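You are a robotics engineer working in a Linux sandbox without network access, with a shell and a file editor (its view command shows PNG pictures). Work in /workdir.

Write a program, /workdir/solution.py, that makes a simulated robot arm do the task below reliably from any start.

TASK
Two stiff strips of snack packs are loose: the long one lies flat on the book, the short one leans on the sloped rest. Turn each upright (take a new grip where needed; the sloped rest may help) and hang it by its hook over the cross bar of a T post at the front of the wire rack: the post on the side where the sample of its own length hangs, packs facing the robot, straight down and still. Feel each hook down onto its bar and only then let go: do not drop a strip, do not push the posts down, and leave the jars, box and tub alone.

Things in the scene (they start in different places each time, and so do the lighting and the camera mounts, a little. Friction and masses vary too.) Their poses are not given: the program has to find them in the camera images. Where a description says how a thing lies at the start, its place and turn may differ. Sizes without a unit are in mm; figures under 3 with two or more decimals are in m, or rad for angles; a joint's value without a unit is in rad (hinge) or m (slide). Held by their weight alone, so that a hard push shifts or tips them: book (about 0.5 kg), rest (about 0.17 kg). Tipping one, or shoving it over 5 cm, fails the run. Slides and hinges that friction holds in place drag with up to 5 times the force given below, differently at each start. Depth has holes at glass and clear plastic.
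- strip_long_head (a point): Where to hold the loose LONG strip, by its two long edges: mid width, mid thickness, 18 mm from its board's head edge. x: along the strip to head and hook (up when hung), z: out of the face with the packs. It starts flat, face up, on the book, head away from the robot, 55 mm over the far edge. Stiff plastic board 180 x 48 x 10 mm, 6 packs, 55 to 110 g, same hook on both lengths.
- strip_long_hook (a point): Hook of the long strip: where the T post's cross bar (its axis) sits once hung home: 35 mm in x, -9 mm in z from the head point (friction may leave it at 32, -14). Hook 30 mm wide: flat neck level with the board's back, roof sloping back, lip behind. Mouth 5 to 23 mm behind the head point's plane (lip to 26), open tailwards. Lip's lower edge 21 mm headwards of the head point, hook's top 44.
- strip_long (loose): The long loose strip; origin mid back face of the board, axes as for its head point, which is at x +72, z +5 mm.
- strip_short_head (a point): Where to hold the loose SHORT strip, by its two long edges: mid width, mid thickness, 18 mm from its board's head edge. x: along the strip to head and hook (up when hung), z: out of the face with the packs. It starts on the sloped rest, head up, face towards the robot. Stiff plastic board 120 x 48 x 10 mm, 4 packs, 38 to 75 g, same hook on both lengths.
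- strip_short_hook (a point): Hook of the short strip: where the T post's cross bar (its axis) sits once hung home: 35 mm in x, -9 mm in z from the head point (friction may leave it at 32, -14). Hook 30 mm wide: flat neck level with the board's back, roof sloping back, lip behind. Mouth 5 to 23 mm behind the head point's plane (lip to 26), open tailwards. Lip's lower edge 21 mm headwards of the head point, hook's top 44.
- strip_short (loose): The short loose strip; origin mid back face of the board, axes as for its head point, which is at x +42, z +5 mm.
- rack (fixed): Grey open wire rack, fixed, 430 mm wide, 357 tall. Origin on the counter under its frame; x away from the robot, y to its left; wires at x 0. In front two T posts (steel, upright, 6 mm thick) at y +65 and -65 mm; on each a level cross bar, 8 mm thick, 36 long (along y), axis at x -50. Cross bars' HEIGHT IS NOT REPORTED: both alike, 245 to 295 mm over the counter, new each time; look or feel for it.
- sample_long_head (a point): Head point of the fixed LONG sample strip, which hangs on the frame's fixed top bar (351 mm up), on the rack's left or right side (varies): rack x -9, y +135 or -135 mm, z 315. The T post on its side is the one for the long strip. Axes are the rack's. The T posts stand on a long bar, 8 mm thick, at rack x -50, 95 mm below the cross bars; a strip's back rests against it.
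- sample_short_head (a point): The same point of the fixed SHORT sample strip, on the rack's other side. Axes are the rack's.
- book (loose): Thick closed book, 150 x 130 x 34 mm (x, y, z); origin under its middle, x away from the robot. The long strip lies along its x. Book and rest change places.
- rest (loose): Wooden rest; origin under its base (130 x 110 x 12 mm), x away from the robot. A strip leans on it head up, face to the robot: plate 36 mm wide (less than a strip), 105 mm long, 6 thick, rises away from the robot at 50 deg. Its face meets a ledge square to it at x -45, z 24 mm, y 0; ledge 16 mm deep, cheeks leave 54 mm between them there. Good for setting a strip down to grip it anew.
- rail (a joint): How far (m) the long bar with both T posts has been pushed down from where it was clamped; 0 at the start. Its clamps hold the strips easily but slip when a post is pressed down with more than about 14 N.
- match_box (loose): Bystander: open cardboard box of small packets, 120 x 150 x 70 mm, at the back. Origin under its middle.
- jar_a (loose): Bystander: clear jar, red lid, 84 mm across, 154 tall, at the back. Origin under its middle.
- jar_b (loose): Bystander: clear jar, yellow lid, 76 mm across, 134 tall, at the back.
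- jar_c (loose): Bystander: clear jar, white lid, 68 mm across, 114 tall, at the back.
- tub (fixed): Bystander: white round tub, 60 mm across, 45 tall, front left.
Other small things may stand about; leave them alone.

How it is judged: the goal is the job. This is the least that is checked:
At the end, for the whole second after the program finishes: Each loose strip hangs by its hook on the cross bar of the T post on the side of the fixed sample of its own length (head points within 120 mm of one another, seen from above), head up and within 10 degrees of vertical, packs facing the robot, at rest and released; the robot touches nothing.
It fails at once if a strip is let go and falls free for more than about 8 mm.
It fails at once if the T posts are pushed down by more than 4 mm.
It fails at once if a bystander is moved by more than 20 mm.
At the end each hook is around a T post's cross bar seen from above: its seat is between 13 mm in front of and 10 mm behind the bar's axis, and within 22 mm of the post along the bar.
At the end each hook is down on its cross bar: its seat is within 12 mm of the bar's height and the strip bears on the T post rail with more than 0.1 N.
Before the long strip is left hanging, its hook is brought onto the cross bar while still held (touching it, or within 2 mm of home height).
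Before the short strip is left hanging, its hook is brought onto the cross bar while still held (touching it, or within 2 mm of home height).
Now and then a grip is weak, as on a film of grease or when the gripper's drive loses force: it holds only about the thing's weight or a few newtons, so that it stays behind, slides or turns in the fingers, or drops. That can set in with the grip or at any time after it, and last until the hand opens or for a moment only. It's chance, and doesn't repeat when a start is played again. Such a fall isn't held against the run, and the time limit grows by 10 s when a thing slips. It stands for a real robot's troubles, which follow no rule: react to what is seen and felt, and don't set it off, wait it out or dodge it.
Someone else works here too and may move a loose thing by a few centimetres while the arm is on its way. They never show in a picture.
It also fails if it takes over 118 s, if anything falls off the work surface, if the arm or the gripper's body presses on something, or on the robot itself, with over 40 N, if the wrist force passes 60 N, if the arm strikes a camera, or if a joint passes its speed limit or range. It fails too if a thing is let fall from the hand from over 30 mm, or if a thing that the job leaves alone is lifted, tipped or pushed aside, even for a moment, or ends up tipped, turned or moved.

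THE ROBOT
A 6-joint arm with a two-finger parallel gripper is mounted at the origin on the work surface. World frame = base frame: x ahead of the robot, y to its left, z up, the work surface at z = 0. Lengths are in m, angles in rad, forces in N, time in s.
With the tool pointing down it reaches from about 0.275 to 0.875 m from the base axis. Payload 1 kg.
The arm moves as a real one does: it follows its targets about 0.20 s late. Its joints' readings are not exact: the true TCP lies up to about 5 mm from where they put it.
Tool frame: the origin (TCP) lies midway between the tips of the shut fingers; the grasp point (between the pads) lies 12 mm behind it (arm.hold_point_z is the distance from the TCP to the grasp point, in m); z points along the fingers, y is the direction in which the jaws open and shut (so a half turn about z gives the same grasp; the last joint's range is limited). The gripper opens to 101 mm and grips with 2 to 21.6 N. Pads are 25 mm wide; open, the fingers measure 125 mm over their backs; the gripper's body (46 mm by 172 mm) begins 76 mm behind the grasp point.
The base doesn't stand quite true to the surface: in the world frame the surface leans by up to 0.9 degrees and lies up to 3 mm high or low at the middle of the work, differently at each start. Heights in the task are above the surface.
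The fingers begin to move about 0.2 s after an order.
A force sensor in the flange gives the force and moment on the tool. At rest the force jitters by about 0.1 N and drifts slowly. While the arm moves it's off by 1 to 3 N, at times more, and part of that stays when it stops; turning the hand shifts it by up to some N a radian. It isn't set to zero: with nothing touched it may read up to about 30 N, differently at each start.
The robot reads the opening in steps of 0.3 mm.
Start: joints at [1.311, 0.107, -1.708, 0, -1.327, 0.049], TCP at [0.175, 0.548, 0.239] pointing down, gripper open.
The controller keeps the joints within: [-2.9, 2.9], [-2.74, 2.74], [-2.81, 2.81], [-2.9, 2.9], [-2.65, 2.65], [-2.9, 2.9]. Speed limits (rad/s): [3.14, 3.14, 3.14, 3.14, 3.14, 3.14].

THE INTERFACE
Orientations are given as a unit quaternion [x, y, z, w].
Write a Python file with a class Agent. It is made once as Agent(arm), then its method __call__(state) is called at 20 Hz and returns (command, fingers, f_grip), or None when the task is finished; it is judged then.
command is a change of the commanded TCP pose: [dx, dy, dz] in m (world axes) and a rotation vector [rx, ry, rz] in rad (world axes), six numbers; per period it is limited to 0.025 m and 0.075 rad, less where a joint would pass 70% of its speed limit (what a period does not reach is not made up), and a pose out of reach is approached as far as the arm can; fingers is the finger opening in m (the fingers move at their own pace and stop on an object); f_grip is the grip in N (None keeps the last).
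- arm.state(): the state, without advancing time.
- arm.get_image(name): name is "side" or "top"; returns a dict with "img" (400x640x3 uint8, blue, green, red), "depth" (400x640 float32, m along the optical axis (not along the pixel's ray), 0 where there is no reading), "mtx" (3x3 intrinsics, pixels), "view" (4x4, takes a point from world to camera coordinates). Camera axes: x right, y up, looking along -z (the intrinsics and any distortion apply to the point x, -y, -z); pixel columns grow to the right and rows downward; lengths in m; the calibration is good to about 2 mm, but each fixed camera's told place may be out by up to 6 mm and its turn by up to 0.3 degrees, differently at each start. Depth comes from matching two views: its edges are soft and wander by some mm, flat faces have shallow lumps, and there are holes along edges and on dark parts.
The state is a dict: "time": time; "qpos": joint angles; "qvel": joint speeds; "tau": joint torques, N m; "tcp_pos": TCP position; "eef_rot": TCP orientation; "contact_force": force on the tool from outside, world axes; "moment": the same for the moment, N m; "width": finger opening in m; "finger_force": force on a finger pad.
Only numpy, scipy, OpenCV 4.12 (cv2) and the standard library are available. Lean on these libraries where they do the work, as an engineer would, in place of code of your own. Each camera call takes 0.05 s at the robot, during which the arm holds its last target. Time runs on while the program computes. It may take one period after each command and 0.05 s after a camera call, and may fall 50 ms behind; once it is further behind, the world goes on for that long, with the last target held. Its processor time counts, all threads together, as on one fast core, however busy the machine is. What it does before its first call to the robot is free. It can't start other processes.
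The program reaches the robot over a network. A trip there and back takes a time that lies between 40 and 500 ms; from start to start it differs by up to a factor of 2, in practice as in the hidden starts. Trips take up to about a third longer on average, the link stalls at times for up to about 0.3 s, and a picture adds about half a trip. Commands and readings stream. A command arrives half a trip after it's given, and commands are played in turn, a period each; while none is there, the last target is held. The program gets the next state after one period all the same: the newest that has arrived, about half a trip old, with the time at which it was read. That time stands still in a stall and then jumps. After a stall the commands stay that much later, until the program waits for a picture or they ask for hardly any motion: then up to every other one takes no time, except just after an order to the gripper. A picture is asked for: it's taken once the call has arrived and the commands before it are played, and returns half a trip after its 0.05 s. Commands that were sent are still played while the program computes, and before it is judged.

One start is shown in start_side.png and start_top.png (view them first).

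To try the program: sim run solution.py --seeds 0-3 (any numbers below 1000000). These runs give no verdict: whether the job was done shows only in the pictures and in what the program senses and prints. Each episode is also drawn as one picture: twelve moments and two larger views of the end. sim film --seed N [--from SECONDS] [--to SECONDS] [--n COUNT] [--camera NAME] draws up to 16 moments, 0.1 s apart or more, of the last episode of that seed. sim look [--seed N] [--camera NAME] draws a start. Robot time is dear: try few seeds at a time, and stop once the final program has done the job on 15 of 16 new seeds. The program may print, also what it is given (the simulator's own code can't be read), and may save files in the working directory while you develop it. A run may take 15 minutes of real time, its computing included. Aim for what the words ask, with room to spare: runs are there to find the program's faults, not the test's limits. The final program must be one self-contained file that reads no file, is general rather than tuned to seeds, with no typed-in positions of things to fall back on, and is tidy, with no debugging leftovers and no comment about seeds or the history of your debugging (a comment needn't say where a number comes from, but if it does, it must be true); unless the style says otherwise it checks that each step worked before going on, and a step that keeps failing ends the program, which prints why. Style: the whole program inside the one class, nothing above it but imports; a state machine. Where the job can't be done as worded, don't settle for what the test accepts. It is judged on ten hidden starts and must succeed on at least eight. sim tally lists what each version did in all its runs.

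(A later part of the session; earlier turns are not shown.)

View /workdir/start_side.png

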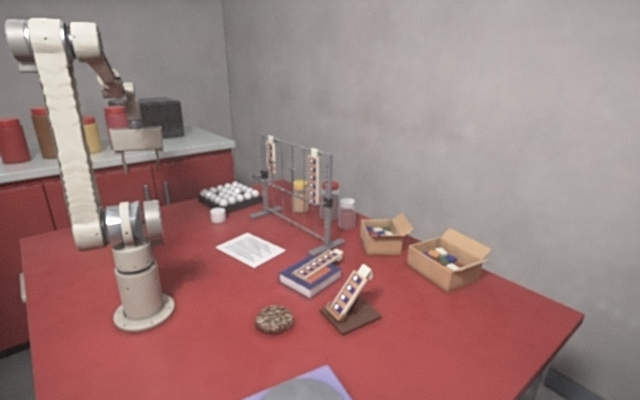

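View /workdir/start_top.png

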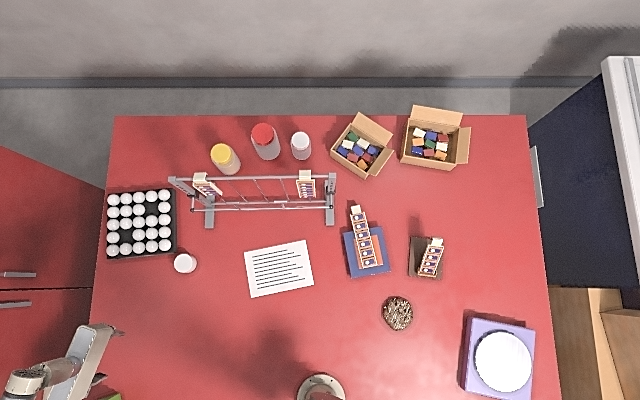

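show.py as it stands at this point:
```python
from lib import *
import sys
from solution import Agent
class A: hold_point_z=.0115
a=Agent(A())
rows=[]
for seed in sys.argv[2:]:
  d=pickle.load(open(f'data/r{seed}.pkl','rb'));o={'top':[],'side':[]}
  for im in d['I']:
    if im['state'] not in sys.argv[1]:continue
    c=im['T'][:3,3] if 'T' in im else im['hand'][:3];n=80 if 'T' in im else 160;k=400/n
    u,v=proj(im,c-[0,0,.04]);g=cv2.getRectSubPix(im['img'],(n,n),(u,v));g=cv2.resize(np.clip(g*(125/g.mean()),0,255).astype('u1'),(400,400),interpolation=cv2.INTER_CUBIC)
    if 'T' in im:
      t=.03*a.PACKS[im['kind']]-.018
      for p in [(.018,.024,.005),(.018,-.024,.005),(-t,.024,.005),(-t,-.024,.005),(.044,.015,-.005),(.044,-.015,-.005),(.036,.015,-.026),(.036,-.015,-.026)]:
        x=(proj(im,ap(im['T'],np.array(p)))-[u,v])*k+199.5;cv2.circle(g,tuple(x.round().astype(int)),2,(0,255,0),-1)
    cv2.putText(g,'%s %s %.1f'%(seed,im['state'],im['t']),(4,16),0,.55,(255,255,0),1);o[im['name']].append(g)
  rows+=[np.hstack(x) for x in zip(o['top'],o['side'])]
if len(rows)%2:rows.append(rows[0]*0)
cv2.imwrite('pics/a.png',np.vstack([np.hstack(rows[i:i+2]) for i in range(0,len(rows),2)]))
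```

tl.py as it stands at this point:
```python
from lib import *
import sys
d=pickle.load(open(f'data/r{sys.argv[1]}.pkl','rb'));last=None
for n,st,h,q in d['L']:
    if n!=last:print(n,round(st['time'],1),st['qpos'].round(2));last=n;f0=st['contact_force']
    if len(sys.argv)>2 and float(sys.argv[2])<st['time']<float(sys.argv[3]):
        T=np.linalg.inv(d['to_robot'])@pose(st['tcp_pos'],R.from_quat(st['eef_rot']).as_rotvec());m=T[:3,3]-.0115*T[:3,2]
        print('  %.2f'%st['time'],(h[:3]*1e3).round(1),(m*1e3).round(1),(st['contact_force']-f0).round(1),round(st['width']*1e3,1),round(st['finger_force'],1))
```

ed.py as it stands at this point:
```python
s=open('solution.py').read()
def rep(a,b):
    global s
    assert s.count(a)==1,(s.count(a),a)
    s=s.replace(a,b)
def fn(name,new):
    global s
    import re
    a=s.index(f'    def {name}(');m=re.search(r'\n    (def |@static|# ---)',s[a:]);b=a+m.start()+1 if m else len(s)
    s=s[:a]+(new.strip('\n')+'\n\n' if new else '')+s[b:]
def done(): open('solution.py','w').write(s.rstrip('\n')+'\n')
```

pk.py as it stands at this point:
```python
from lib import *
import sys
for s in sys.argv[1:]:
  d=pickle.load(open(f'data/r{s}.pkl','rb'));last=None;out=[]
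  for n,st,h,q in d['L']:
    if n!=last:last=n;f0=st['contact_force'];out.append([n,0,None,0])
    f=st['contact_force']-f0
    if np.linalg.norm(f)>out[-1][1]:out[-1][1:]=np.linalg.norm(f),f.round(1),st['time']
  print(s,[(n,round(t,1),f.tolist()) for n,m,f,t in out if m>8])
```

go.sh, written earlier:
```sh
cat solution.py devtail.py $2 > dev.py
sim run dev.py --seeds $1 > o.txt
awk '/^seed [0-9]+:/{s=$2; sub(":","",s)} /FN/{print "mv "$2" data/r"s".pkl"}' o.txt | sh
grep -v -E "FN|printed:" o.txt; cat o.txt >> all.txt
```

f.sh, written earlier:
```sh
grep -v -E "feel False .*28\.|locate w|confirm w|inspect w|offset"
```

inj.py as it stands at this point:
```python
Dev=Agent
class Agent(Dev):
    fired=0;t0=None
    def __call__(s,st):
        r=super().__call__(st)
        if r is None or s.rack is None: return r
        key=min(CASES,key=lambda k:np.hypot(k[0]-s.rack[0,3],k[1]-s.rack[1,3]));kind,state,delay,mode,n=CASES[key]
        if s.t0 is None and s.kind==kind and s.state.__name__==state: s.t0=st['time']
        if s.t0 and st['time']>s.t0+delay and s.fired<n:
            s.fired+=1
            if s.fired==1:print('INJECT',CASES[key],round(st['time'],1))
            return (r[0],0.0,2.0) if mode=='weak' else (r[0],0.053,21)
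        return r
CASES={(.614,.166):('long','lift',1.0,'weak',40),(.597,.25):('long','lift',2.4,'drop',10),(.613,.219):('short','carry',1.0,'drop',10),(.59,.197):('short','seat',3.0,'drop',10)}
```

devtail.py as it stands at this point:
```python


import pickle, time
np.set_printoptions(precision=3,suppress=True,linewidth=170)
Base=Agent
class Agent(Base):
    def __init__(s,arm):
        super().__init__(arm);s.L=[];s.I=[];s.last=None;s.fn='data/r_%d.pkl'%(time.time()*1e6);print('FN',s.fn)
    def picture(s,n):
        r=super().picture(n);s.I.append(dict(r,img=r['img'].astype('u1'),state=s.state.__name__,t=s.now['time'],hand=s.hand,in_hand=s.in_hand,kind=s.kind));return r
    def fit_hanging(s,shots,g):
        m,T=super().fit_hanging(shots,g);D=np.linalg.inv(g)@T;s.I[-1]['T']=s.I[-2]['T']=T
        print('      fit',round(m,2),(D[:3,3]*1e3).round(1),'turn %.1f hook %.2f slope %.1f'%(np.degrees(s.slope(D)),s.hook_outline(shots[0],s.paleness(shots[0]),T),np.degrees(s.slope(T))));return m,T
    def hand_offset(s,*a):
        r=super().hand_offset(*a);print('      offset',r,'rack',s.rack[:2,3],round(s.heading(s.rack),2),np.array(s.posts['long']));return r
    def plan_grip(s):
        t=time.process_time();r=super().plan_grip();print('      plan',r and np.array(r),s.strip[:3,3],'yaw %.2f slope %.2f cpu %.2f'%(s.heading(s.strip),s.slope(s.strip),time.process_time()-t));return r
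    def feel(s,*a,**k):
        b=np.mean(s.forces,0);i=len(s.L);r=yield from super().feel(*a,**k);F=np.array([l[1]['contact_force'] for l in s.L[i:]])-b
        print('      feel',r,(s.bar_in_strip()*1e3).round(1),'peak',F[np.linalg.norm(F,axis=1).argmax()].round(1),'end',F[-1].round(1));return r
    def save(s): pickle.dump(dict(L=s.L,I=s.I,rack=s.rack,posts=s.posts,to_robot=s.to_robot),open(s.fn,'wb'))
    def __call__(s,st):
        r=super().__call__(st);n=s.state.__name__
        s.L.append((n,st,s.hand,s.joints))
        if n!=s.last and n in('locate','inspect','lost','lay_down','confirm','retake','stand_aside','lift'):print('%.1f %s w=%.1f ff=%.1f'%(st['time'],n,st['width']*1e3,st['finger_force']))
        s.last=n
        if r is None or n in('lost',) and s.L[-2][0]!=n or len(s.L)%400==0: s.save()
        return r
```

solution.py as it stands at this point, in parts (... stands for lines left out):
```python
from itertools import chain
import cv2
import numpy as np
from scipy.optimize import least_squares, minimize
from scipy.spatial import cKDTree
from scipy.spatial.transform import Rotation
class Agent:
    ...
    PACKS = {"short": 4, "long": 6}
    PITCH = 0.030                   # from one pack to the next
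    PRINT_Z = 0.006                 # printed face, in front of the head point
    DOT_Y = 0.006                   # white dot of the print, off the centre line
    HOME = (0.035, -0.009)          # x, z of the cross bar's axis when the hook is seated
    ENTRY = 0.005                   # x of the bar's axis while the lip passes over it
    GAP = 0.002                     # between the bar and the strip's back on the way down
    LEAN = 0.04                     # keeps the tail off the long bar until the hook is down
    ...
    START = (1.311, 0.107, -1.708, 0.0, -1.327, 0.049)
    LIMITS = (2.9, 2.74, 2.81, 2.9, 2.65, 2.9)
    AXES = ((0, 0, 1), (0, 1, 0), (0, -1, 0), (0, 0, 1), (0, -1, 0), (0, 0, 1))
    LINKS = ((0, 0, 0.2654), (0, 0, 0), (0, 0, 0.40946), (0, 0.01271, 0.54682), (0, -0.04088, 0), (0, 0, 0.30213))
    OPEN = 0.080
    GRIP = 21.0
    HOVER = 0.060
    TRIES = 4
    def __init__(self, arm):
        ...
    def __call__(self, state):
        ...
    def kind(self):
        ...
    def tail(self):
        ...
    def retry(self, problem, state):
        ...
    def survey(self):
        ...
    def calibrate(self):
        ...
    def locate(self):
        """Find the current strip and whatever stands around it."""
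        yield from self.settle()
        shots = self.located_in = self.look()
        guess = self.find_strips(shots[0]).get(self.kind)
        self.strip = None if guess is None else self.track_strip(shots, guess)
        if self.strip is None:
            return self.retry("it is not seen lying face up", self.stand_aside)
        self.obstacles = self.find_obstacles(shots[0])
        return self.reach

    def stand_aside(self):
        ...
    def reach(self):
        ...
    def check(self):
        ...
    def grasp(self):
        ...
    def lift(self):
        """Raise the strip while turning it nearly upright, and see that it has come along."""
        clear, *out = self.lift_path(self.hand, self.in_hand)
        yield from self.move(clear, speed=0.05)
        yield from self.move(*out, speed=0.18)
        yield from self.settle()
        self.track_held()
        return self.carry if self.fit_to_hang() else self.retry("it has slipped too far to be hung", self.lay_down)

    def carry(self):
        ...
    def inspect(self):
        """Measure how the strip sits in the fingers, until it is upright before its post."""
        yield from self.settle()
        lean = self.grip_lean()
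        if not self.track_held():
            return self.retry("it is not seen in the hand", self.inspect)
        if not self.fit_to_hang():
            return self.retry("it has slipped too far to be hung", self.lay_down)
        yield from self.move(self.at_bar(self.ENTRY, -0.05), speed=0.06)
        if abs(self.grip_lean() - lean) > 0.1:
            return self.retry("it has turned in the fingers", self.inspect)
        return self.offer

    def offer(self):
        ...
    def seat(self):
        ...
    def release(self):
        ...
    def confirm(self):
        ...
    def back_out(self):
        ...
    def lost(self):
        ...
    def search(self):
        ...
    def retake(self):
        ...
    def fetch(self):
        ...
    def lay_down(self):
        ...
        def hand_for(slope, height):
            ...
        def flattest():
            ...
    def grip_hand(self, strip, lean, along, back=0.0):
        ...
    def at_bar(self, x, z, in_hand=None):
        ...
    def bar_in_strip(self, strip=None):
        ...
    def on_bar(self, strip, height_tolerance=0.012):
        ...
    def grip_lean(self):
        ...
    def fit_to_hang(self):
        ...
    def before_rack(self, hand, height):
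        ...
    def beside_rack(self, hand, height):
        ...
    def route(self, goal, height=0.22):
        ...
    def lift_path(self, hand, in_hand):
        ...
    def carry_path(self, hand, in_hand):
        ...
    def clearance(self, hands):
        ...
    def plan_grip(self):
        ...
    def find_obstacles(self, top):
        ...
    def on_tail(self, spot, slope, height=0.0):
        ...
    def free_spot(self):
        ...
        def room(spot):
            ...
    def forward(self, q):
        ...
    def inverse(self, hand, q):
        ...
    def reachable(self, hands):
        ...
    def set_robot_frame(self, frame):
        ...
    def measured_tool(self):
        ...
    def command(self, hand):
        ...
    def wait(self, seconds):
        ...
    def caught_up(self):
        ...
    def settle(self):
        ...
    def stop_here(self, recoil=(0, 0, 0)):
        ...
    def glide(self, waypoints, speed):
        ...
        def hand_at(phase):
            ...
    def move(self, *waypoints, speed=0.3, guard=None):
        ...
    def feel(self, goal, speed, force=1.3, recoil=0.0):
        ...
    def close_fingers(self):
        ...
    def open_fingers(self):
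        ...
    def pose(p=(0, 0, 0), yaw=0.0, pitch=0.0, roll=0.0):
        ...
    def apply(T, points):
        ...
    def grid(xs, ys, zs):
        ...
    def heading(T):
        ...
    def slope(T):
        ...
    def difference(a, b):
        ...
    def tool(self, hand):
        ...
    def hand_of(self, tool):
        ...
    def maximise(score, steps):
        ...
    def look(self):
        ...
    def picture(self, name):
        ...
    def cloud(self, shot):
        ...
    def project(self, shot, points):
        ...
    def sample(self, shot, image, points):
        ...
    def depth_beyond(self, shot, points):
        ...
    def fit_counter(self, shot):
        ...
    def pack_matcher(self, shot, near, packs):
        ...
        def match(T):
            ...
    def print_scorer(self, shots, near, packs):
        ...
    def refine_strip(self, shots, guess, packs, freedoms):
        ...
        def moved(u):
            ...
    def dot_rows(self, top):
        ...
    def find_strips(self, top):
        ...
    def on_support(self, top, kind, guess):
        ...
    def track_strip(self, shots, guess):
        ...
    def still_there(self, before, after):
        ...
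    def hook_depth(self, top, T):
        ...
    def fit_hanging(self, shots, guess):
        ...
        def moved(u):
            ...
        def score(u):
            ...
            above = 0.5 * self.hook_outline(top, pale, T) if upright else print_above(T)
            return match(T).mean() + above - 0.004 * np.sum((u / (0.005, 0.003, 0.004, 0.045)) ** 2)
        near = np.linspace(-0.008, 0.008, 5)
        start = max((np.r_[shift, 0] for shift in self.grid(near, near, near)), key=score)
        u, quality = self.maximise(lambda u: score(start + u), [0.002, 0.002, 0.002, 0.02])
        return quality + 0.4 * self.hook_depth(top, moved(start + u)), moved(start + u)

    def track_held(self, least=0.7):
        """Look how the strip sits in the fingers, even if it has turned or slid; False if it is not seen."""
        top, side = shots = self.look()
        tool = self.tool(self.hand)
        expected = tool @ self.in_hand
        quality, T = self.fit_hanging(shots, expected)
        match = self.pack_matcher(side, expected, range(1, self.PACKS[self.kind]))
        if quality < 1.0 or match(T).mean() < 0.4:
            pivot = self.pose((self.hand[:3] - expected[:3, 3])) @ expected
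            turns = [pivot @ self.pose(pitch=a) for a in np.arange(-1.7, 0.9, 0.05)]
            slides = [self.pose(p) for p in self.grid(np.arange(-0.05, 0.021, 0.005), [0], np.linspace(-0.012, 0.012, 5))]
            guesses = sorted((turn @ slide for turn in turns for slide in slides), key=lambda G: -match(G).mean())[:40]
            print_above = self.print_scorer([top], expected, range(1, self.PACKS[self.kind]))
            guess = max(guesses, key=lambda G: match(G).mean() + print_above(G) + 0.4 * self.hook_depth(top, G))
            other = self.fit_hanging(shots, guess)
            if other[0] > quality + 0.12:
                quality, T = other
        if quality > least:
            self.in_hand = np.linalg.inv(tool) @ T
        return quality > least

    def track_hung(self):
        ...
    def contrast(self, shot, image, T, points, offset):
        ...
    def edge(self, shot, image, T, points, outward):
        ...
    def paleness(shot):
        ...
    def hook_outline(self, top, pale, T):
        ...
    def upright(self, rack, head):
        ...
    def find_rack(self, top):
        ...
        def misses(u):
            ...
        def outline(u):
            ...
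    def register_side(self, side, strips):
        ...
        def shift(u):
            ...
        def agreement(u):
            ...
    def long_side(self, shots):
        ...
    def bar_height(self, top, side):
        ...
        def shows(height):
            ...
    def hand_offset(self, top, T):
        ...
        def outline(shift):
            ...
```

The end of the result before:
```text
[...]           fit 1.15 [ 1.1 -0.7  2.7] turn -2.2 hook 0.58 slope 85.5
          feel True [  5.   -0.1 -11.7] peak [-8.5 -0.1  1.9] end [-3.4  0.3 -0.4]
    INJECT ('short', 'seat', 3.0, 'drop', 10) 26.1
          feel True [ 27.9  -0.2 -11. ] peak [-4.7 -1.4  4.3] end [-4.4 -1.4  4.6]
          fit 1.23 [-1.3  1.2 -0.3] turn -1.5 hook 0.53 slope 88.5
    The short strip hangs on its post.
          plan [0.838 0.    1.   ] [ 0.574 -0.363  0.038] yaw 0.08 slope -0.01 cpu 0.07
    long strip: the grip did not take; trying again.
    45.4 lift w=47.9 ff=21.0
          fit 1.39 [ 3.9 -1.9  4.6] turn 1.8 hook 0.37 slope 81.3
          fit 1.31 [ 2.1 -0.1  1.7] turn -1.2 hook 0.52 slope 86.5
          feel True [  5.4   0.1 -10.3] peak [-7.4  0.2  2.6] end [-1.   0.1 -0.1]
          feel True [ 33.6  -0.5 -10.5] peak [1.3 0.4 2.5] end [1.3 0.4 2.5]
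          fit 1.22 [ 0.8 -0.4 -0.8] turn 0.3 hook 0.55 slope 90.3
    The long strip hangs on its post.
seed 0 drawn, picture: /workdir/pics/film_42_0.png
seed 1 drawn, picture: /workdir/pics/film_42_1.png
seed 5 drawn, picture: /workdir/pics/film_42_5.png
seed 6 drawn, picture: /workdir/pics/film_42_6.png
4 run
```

```bash
cd /workdir; python3 show.py lift,inspect 0 5; python3 tl.py 6 38 43 | awk '!/^ / || NR%4==0' | sed -n 14,45p
```

View /workdir/pics/film_42_5.png

View /workdir/pics/a.png

```text
locate 30.1 [ 0.88 -0.38 -2.33 -0.88 -0.84  1.41]
reach 30.8 [ 0.88 -0.38 -2.33 -0.88 -0.84  1.41]
check 35.5 [-0.36  1.13 -0.74 -0.37 -2.03 -0.48]
grasp 36.0 [-0.36  1.17 -0.71 -0.37 -2.03 -0.47]
  38.12 [ 575.  -362.5   38.7] [ 588.1 -361.5   50.7] [0.3 0.1 0.2] 80.0 0.0
  38.33 [ 574.4 -362.6   38.2] [ 580.9 -362.    44.3] [ 0.8 -0.3  0.5] 80.0 0.0
  38.52 [ 574.4 -362.6   38.2] [ 576.4 -362.3   40.3] [ 0.  -0.2  0.1] 80.0 0.0
  38.73 [ 574.4 -362.6   38.2] [ 574.9 -362.4   39. ] [ 0.8 -0.4  0.6] 80.0 0.0
  38.92 [ 574.4 -362.6   38.2] [ 574.7 -362.4   38.7] [ 0.4 -0.4  0.7] 80.0 0.0
  39.12 [ 574.4 -362.6   38.2] [ 574.5 -362.4   38.6] [ 0.2 -0.3  0.8] 80.0 0.0
  39.32 [ 574.4 -362.6   38.2] [ 574.5 -362.4   38.5] [ 0.5 -0.1  0.5] 67.9 0.0
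  39.52 [ 574.4 -362.6   38.2] [ 574.5 -362.4   38.5] [0.2 0.2 0.7] 47.9 20.9
  39.73 [ 574.4 -362.6   38.2] [ 574.5 -362.4   38.5] [ 0.6 -0.1  0.4] 47.9 1.8
  39.92 [ 574.4 -362.6   38.2] [ 574.5 -362.4   38.5] [0.5 0.  0.6] 47.9 1.5
  40.11 [ 574.4 -362.6   38.2] [ 574.5 -362.4   38.5] [ 0.4 -0.4  0.7] 48.7 0.0
  40.33 [ 575.  -362.5   38.7] [ 574.5 -362.4   38.5] [0.1 0.1 0.4] 75.0 0.0
  40.52 [ 586.  -361.6   48.5] [ 574.5 -362.4   38.5] [0.3 0.2 0.5] 80.0 0.0
  40.73 [ 603.4 -360.2   64. ] [ 574.4 -362.3   39. ] [-0.2 -0.4  0.3] 80.0 0.0
  40.92 [ 617.  -359.1   76.1] [ 582.6 -362.5   46.6] [-0.1 -0.5 -0.2] 80.0 0.0
check 41.1 [-0.37  1.13 -0.83 -0.36 -1.96 -0.45]
  41.27 [ 619.2 -358.9   78. ] [ 606.1 -359.9   66.2] [ 0.5 -0.   1.1] 80.0 0.0
  41.48 [ 619.2 -358.9   78. ] [ 616.5 -358.9   75.4] [0.6 0.2 0.2] 80.0 0.0
  41.67 [ 619.2 -358.9   78. ] [ 618.4 -358.9   77.3] [ 0.4 -0.3  0.8] 80.0 0.0
grasp 41.7 [-0.36  1.17 -0.71 -0.37 -2.03 -0.47]
  42.53 [ 617.9 -359.    76.9] [ 619.2 -358.8   78.3] [-0.4 -0.3 -0.1] 80.0 0.0
  42.73 [ 613.  -359.4   72.5] [ 619.2 -358.8   78.4] [-0.  -0.2 -0.4] 80.0 0.0
  42.92 [ 605.5 -360.    65.9] [ 618.8 -358.8   77.5] [-0.2 -0.4  0.8] 80.0 0.0
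lift 45.4 [-0.38  1.09 -0.93 -0.36 -1.9  -0.44]
carry 48.9 [-0.89 -0.18 -1.94  0.49 -1.11 -1.13]
inspect 52.4 [ 0.51 -0.54 -2.3  -0.38 -0.89  0.71]
offer 54.0 [ 0.49 -0.48 -2.31 -0.45 -0.78  0.76]
seat 59.0 [ 0.44 -0.37 -2.25 -0.46 -0.7   0.74]
```

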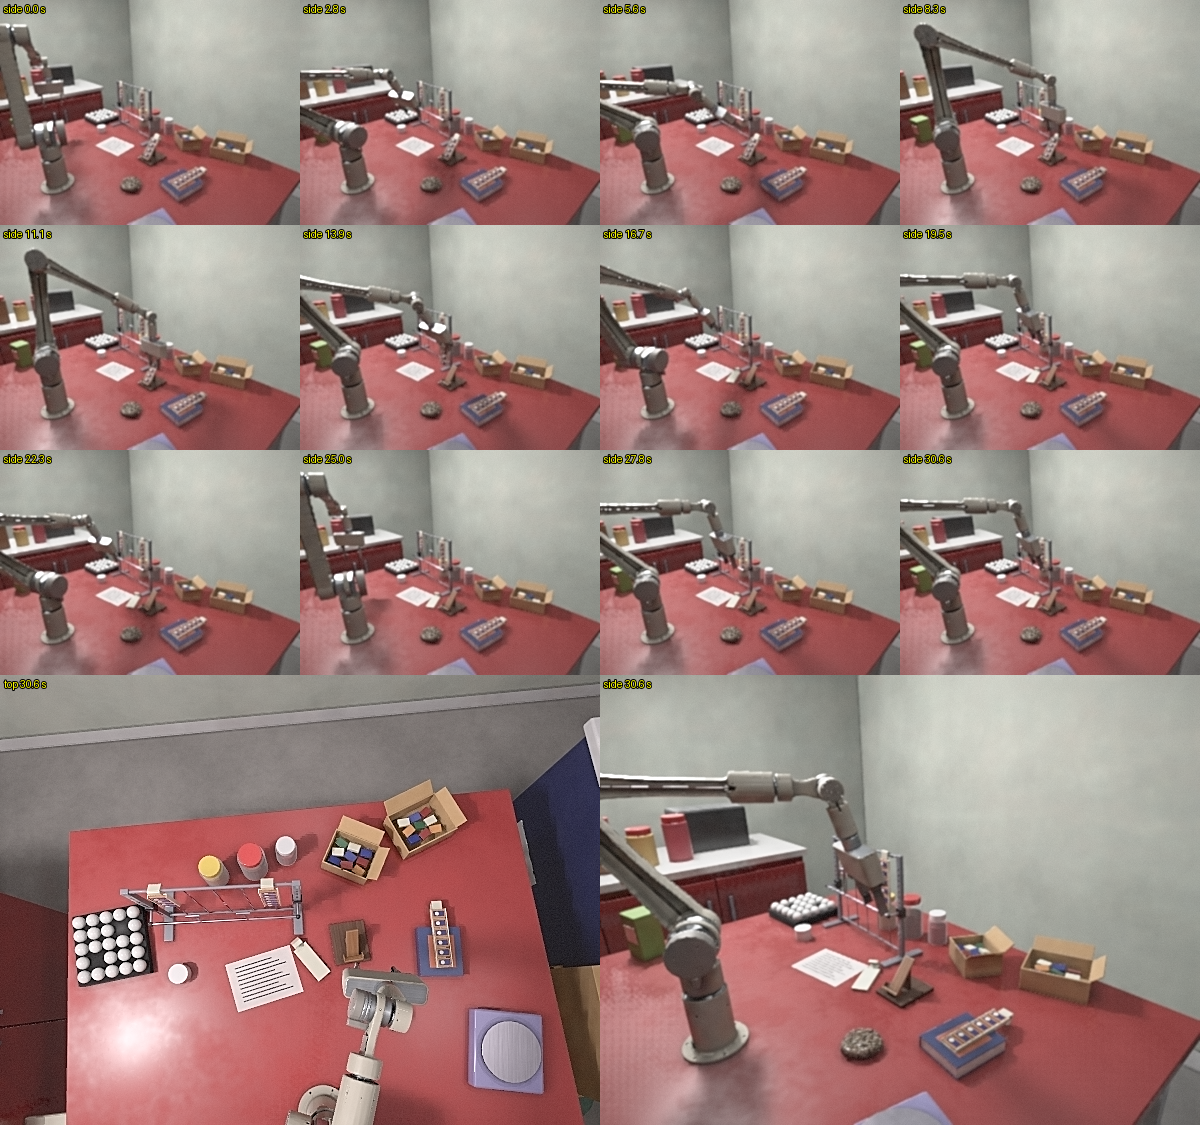

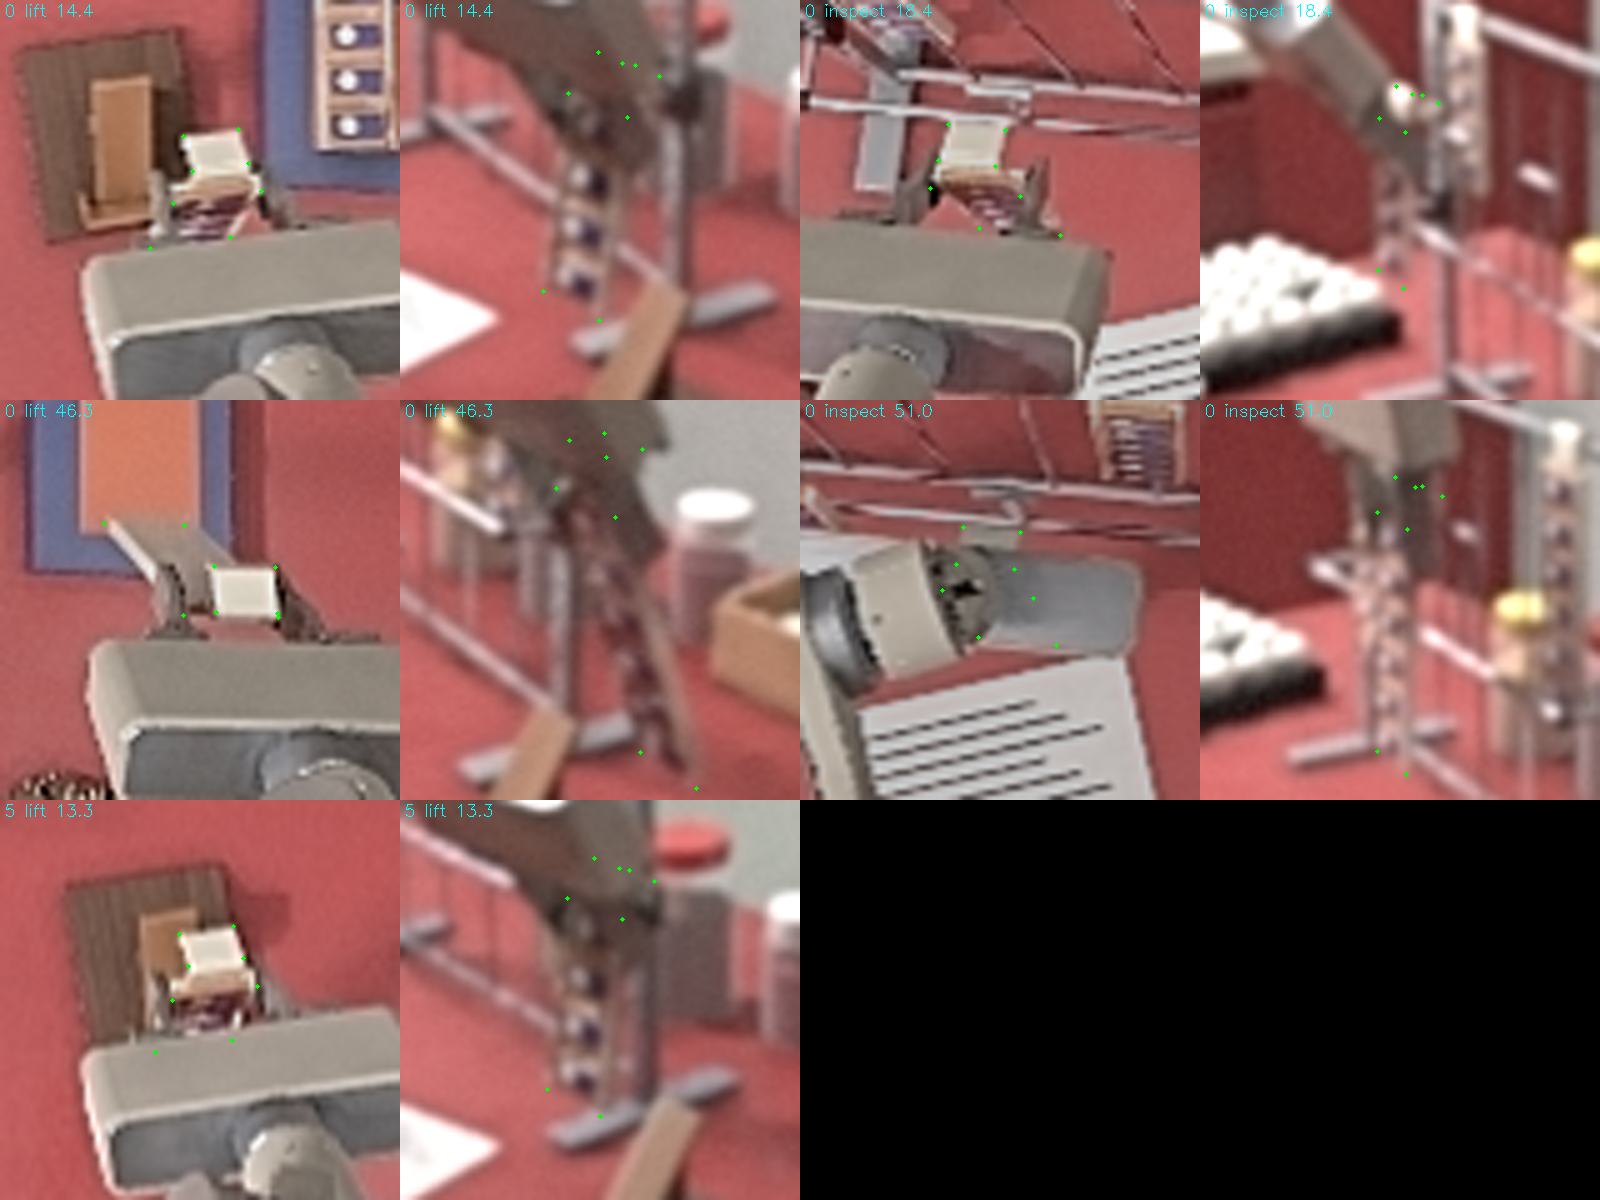

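```bash
cd /workdir; python3 - <<'E'
from ed import *
rep("def track_held(self, least=0.7):","def track_held(self):")
rep('''        if quality > least:
            self.in_hand = np.linalg.inv(tool) @ T
        return quality > least''','''        # A steep hand hides the hook from above, which leaves only the print to go by.
        seen = quality > (0.7 if self.hand[4] < -0.45 else 0.42)
        if seen:
            self.in_hand = np.linalg.inv(tool) @ T
        return seen''')
rep('''        if self.strip is None:
            return self.retry("it is not seen lying face up", self.stand_aside)
''','''        unseen = "it is not seen lying face up"
        if self.strip is None:
            return self.retry(unseen, self.stand_aside)
        self.failures.pop((self.kind, unseen), None)
''')
done()
t=open('inj.py').read()
t=t[:t.index('CASES={')]
t=t.replace("            return (r[0],0.0,2.0) if","            if mode=='weak' and not s.holding: s.fired=n;return r\n            if mode=='lost' and s.fired==n: s.holding=False;s.state=s.lost()\n            return (r[0],0.0,2.0) if")
t+='''    def plan_grip(s):
        if s.kind=='long' and abs(s.rack[0,3]-.56)<.003 and s.strip[0,3]>.5:
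            s.lift_path=lambda h,i:[h+(0,0,3,0,0)];r=super().plan_grip();del s.lift_path;return r
        return super().plan_grip()
    def fit_to_hang(s): return super().fit_to_hang() and (abs(s.rack[1,3]-.166)>.002 or s.grip_lean()<1.2)
CASES={(.614,.166):('long','lift',0.2,'weak',50),(.56,.162):('x','',0,'',0),(.613,.219):('short','lift',0.3,'weak',9999),(.59,.197):('short','seat',2.5,'lost',6)}
'''
open('inj.py','w').write(t)
E
bash go.sh 0,11,5,6 inj.py | bash f.sh
```

```text
seed 0: stopped at 56.43 s: the program stopped with an error, or used up its computing time (56.43 s, 1.16 s of it while the program computed)
  peaks (forces smoothed over 0.04 s; joint_speed as a share of its limit): {'wrist_N': 7.68, 'joint_speed': 0.48}
    Traceback (most recent call last):
      File "/workdir/dev.py", line 1026, in __call__
        r=super().__call__(st)
      File "/workdir/dev.py", line 1016, in __call__
        r=super().__call__(st);n=s.state.__name__
      File "/workdir/dev.py", line 77, in __call__
        return next(self.state), self.fingers, self.grip
               ~~~~^^^^^^^^^^^^
      File "/workdir/dev.py", line 311, in lay_down
        self.track_held(least=0.4)
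        ~~~~~~~~~~~~~~~^^^^^^^^^^^
    TypeError: Agent.track_held() got an unexpected keyword argument 'least'
          plan [0.838 0.    1.   ] [ 0.495 -0.138  0.105] yaw 0.10 slope 0.88 cpu 0.07
    11.9 lift w=47.9 ff=21.0
          fit 1.46 [ 0.2 -1.6  2.3] turn 0.6 hook 0.72 slope 80.1
          fit 1.24 [2.  0.5 2.4] turn -1.0 hook 0.50 slope 86.7
          feel True [  4.9  -0.1 -13.2] peak [-7.4  1.   2.3] end [-7.3  0.7  2.4]
          feel True [ 32.4  -0.4 -10.6] peak [ 1.1 -0.3  4. ] end [ 1.1 -0.3  4. ]
          fit 1.27 [ 1.2 -0.3  0.2] turn -0.8 hook 0.60 slope 89.2
    The short strip hangs on its post.
          plan [0.838 0.    1.   ] [ 0.621 -0.303  0.039] yaw -0.04 slope -0.00 cpu 0.07
    43.0 lift w=47.9 ff=21.0
    INJECT ('long', 'lift', 0.2, 'weak', 50) 43.3
          fit 0.39 [-5.   6.8  3.5] turn 4.0 hook 0.09 slope 83.5
          fit 0.92 [ 0.8 -1.9  4. ] turn 2.3 hook 0.32 slope 87.5
          fit 0.92 [ 0.9  1.5 -3.6] turn 0.8 hook 0.49 slope 88.5
          fit 1.14 [ 1.9 -1.  -1.8] turn -0.7 hook 0.57 slope 107.1
    long strip: it has slipped too far to be hung; trying again.
    50.9 lay_down w=47.9 ff=21.0
seed 11: stopped at 51.62 s: the program stopped with an error, or used up its computing time (51.62 s, 0.78 s of it while the program computed)
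  peaks (forces smoothed over 0.04 s; joint_speed as a share of its limit): {'wrist_N': 8.56, 'joint_speed': 0.49}
    Traceback (most recent call last):
      File "/workdir/dev.py", line 1026, in __call__
        r=super().__call__(st)
      File "/workdir/dev.py", line 1016, in __call__
        r=super().__call__(st);n=s.state.__name__
      File "/workdir/dev.py", line 77, in __call__
        return next(self.state), self.fingers, self.grip
               ~~~~^^^^^^^^^^^^
      File "/workdir/dev.py", line 311, in lay_down
        self.track_held(least=0.4)
        ~~~~~~~~~~~~~~~^^^^^^^^^^^
    TypeError: Agent.track_held() got an unexpected keyword argument 'least'
          plan [0.838 0.    1.   ] [ 0.445 -0.371  0.106] yaw -0.20 slope 0.88 cpu 0.07
    12.7 lift w=47.9 ff=21.0
          fit 1.36 [ 2.  -1.   1.7] turn 1.1 hook 0.46 slope 80.6
          fit 1.16 [1.6 2.9 2. ] turn -1.1 hook 0.59 slope 86.6
          feel True [  5.3   0.1 -12.2] peak [-6.8  0.4  1. ] end [-1.9 -0.1 -1.1]
          feel True [ 31.4  -0.5 -10.5] peak [ 1.6 -0.6  2.9] end [ 1.9 -0.5  2.3]
          fit 1.26 [ 0.3  0.4 -0.1] turn -0.4 hook 0.62 slope 89.6
    The short strip hangs on its post.
          plan [-0.3   -0.045  0.   ] [ 0.565 -0.163  0.038] yaw 0.29 slope -0.01 cpu 0.50
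          feel True [224.5 390.3 -16.5] peak [-3.9  0.4  8.1] end [-1.9 -0.1  3.8]
    46.7 lay_down w=47.6 ff=21.0
seed 5: ran (65.99 s, 0.45 s of it while the program computed)
  peaks (forces smoothed over 0.04 s; joint_speed as a share of its limit): {'wrist_N': 7.57, 'joint_speed': 0.42}
          plan [0.838 0.    1.   ] [ 0.498 -0.136  0.105] yaw 0.04 slope 0.88 cpu 0.07
    11.1 lift w=47.9 ff=21.0
    INJECT ('short', 'lift', 0.3, 'weak', 9999) 11.5
          fit 1.49 [ 1.4 -2.1  1.5] turn 1.3 hook 0.66 slope 80.8
          fit 1.3 [ 1.4  2.7 -0.6] turn -2.2 hook 0.62 slope 85.5
          feel True [  5.2  -0.  -11.5] peak [-4.2  0.2  0.9] end [-0.2  0.1  0.4]
          feel True [ 31.2  -0.6 -10.4] peak [1.3 0.2 3.4] end [ 1.1 -0.2  3.2]
          fit 1.32 [-1.   0.8 -0.1] turn 0.2 hook 0.67 slope 90.2
    The short strip hangs on its post.
          plan [0.838 0.    1.   ] [ 0.534 -0.418  0.039] yaw -0.05 slope -0.00 cpu 0.06
    41.2 lift w=47.9 ff=20.9
          fit 1.4 [ 4.5 -3.   5.6] turn 0.8 hook 0.50 slope 80.3
          fit 1.41 [ 1.8  2.6 -3. ] turn -1.2 hook 0.70 slope 86.5
          feel True [  5.5   0.1 -11.6] peak [-7.4  0.4  2. ] end [-7.4  0.4  2. ]
          feel True [ 32.3  -0.5 -10.5] peak [ 1.  -0.4  3.1] end [ 1.  -0.1  2.9]
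          fit 1.37 [ 0.6  0.2 -0.1] turn 0.4 hook 0.72 slope 90.4
    The long strip hangs on its post.
seed 6: ran (74.62 s, 0.53 s of it while the program computed)
  peaks (forces smoothed over 0.04 s; joint_speed as a share of its limit): {'wrist_N': 8.36, 'joint_speed': 0.47}
          plan [0.733 0.    1.   ] [ 0.541 -0.137  0.105] yaw 0.20 slope 0.88 cpu 0.10
    11.0 lift w=47.9 ff=20.9
          fit 1.42 [ 1.8 -2.6  2.1] turn 0.6 hook 0.40 slope 74.1
          fit 1.15 [ 2.7 -0.7  2.9] turn -1.8 hook 0.57 slope 85.9
          feel True [  4.9  -0.1 -12.2] peak [-8.8 -0.3  1.9] end [-4.5  0.2 -0.5]
    INJECT ('short', 'seat', 2.5, 'lost', 6) 25.2
    25.5 lost w=47.9 ff=20.9
    short strip: it slipped out of the fingers; trying again.
          fit 1.14 [0.9 0.9 0.6] turn -1.2 hook 0.56 slope 88.8
    27.6 retake w=80.0 ff=0.0
          feel True [ 32.9  -0.4 -10.6] peak [ 0.7 -0.6  2.8] end [ 1.4 -0.1  2.3]
          fit 1.2 [ 0.3 -2.3 -0.2] turn -0.7 hook 0.56 slope 89.3
    The short strip hangs on its post.
          plan [0.838 0.    1.   ] [ 0.574 -0.363  0.038] yaw 0.08 slope -0.01 cpu 0.06
    49.8 lift w=47.9 ff=20.9
          fit 1.39 [ 5.3 -2.1  4.7] turn 1.3 hook 0.36 slope 80.8
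          fit 1.23 [ 1.  -0.5  1.3] turn -1.3 hook 0.50 slope 86.4
          feel True [  5.2   0.1 -10.6] peak [-6.2  0.5  1.8] end [-0.9  0.3 -0.1]
          feel True [ 33.8  -0.5 -10.4] peak [ 1.5 -0.1  3.3] end [1.5 0.3 3.3]
          fit 1.19 [ 0.4 -0.1 -1.1] turn 0.1 hook 0.55 slope 90.1
    The long strip hangs on its post.
seed 0 drawn, picture: /workdir/pics/film_46_0.png
seed 5 drawn, picture: /workdir/pics/film_46_5.png
seed 6 drawn, picture: /workdir/pics/film_46_6.png
seed 11 drawn, picture: /workdir/pics/film_46_11.png
4 run
```

```bash
cd /workdir; python3 - <<'E'
from ed import *
rep("self.track_held(least=0.4)","self.track_held()")
fn('track_held','''
    def slip_guesses(self, shots, expected):
        """The likeliest poses of a strip that has turned or slid between the pads."""
        top, side = shots
        packs = range(1, self.PACKS[self.kind])
        match, print_above = self.pack_matcher(side, expected, packs), self.print_scorer([top], expected, packs)
        pivot = self.pose(self.hand[:3] - expected[:3, 3]) @ expected
        slides = [self.pose(p) for p in self.grid(np.arange(-0.05, 0.021, 0.005), [0], np.linspace(-0.012, 0.012, 5))]
        turns = [pivot @ self.pose(pitch=angle) for angle in np.arange(-1.7, 0.9, 0.05)]
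        guesses = [max((turn @ slide for slide in slides), key=lambda T: match(T).mean()) for turn in turns]
        guesses += [T @ self.pose((x, 0, 0)) for T in guesses for x in (-self.PITCH, self.PITCH)]
        guesses.sort(key=lambda T: -match(T).mean() - print_above(T) - 0.4 * self.hook_depth(top, T))
        best = []
        for T in guesses:
            if len(best) < 4 and all(abs(self.slope(T) - self.slope(other)) > 0.12 for other in best):
                best.append(T)
        return best

    def track_held(self):
        """Look how the strip sits in the fingers, even if it has turned or slid; False if it is not seen."""
        shots, tool = self.look(), self.tool(self.hand)
        expected = tool @ self.in_hand
        quality, T = self.fit_hanging(shots, expected)
        if quality < 1.1:
            fits = [self.fit_hanging(shots, guess) for guess in self.slip_guesses(shots, expected)]
            other = max(fits, key=lambda fit: fit[0])
            if other[0] > quality + 0.12:
                quality, T = other
        # A steep hand hides the hook from above, which leaves only the print to go by.
        seen = quality > (0.7 if self.hand[4] < -0.45 else 0.42)
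        if seen:
            self.in_hand = np.linalg.inv(tool) @ T
        return seen
''')
done()
E
bash go.sh 0,11 inj.py | bash f.sh | awk '/^seed/{p=1} /plan/&&!q{p=0} /short strip hangs/{p=1;q=1} /^seed/{q=0} p'; python3 pk.py 0 11; python3 show.py lay_down,lift 0 11
```

View /workdir/pics/a.png

```text
seed 0: ran (106.38 s, 1.14 s of it while the program computed)
  peaks (forces smoothed over 0.04 s; joint_speed as a share of its limit): {'wrist_N': 9.17, 'joint_speed': 0.48}
    The short strip hangs on its post.
          plan [0.838 0.    1.   ] [ 0.623 -0.304  0.037] yaw -0.00 slope 0.18 cpu 0.06
    49.2 lift w=47.9 ff=21.0
    INJECT ('long', 'lift', 0.2, 'weak', 50) 49.4
          fit 1.03 [-0.5 -2.2 14.8] turn 5.4 hook 0.64 slope 84.9
          fit 1.31 [ 2.9 -1.7  1.4] turn 0.3 hook 0.62 slope 114.2
          fit 1.11 [ 1.6 -2.1  3.1] turn -0.1 hook 0.65 slope 85.1
          fit 0.56 [ 2.2 -9.3 11.5] turn 4.1 hook 0.62 slope 80.8
          fit 0.25 [ 1.2 -2.4 -8.1] turn -4.5 hook 0.01 slope 55.0
    long strip: it has slipped too far to be hung; trying again.
    52.6 lay_down w=47.9 ff=21.0
          fit 1.32 [ 0.6  2.3 -3.9] turn 0.1 hook 0.06 slope 34.1
          feel True [ 152.  -310.1  118.4] peak [0.1 0.2 3. ] end [ 0.1 -0.   2.1]
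    67.0 stand_aside w=80.0 ff=0.0
          plan [0.838 0.    1.   ] [0.282 0.25  0.022] yaw 1.00 slope 0.10 cpu 0.08
          feel False [ 187.9 -309.5  183.2] peak [ 0.2 -0.   0.5] end [-0.   0.   0.3]
    81.0 lift w=47.9 ff=21.0
          fit 1.33 [-1.3  0.2  6.6] turn -0.4 hook 0.57 slope 79.1
          fit 1.29 [ 0.7 -0.7 -3.1] turn 0.3 hook 0.57 slope 88.0
          feel True [ 5.3  0.  -8.7] peak [-8.5  1.2  2.9] end [-8.5  1.2  2.9]
          feel True [ 33.6  -0.5 -10.5] peak [ 1.2 -0.4  2.9] end [ 1.5 -0.2  2.6]
          fit 1.33 [ 0.9 -0.4 -0.3] turn 0.3 hook 0.73 slope 90.3
    The long strip hangs on its post.
seed 11: ran (97.02 s, 0.9 s of it while the program computed)
  peaks (forces smoothed over 0.04 s; joint_speed as a share of its limit): {'wrist_N': 8.35, 'joint_speed': 0.49}
    The short strip hangs on its post.
          plan [-0.3   -0.045  0.   ] [ 0.565 -0.163  0.038] yaw 0.29 slope -0.01 cpu 0.44
          feel True [224.8 390.  -17.6] peak [-3.8  0.7  7.8] end [-2.1  0.1  3.9]
    46.7 lay_down w=47.6 ff=21.0
          fit 1.42 [3.6 3.  1. ] turn -0.2 hook 0.28 slope 6.4
          feel True [  97.9 -236.4  215.5] peak [-0.5 -0.6  4.9] end [0.2 0.3 3.5]
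    58.1 stand_aside w=80.0 ff=0.0
          plan [0.838 0.    1.   ] [0.279 0.299 0.021] yaw 1.00 slope 0.09 cpu 0.06
          feel False [-210.  -240.1  185.4] peak [ 0.6 -0.3 -0.1] end [0.4 0.1 0.2]
    72.0 lift w=47.9 ff=20.9
          fit 1.38 [-0.2  3.9  6.5] turn 1.4 hook 0.46 slope 80.9
          fit 1.21 [-0.3 -1.2  1.2] turn -0.5 hook 0.71 slope 87.2
          feel True [  5.3  -0.  -10.8] peak [-7.   1.   1.2] end [-2.7  0.5 -0.5]
          feel True [ 33.6  -0.5 -10.5] peak [ 1.4 -0.4  3.2] end [1.8 0.  2.8]
          fit 1.02 [-0.2 -0.3 -0. ] turn -0.7 hook 0.65 slope 89.3
    The long strip hangs on its post.
seed 0 drawn, picture: /workdir/pics/film_48_0.png
seed 11 drawn, picture: /workdir/pics/film_48_11.png
2 run
0 [('offer', 29.8, [-9.0, 1.0, 2.3]), ('seat', 36.5, [10.1, -0.9, 0.9]), ('lay_down', 57.6, [-4.4, 3.1, -7.7]), ('stand_aside', 69.9, [5.3, -2.7, 7.8]), ('offer', 94.4, [-8.5, 1.4, 2.9]), ('seat', 101.6, [10.9, -1.5, 0.3])]
11 [('grasp', 44.5, [-3.7, 0.7, 7.8])]
```

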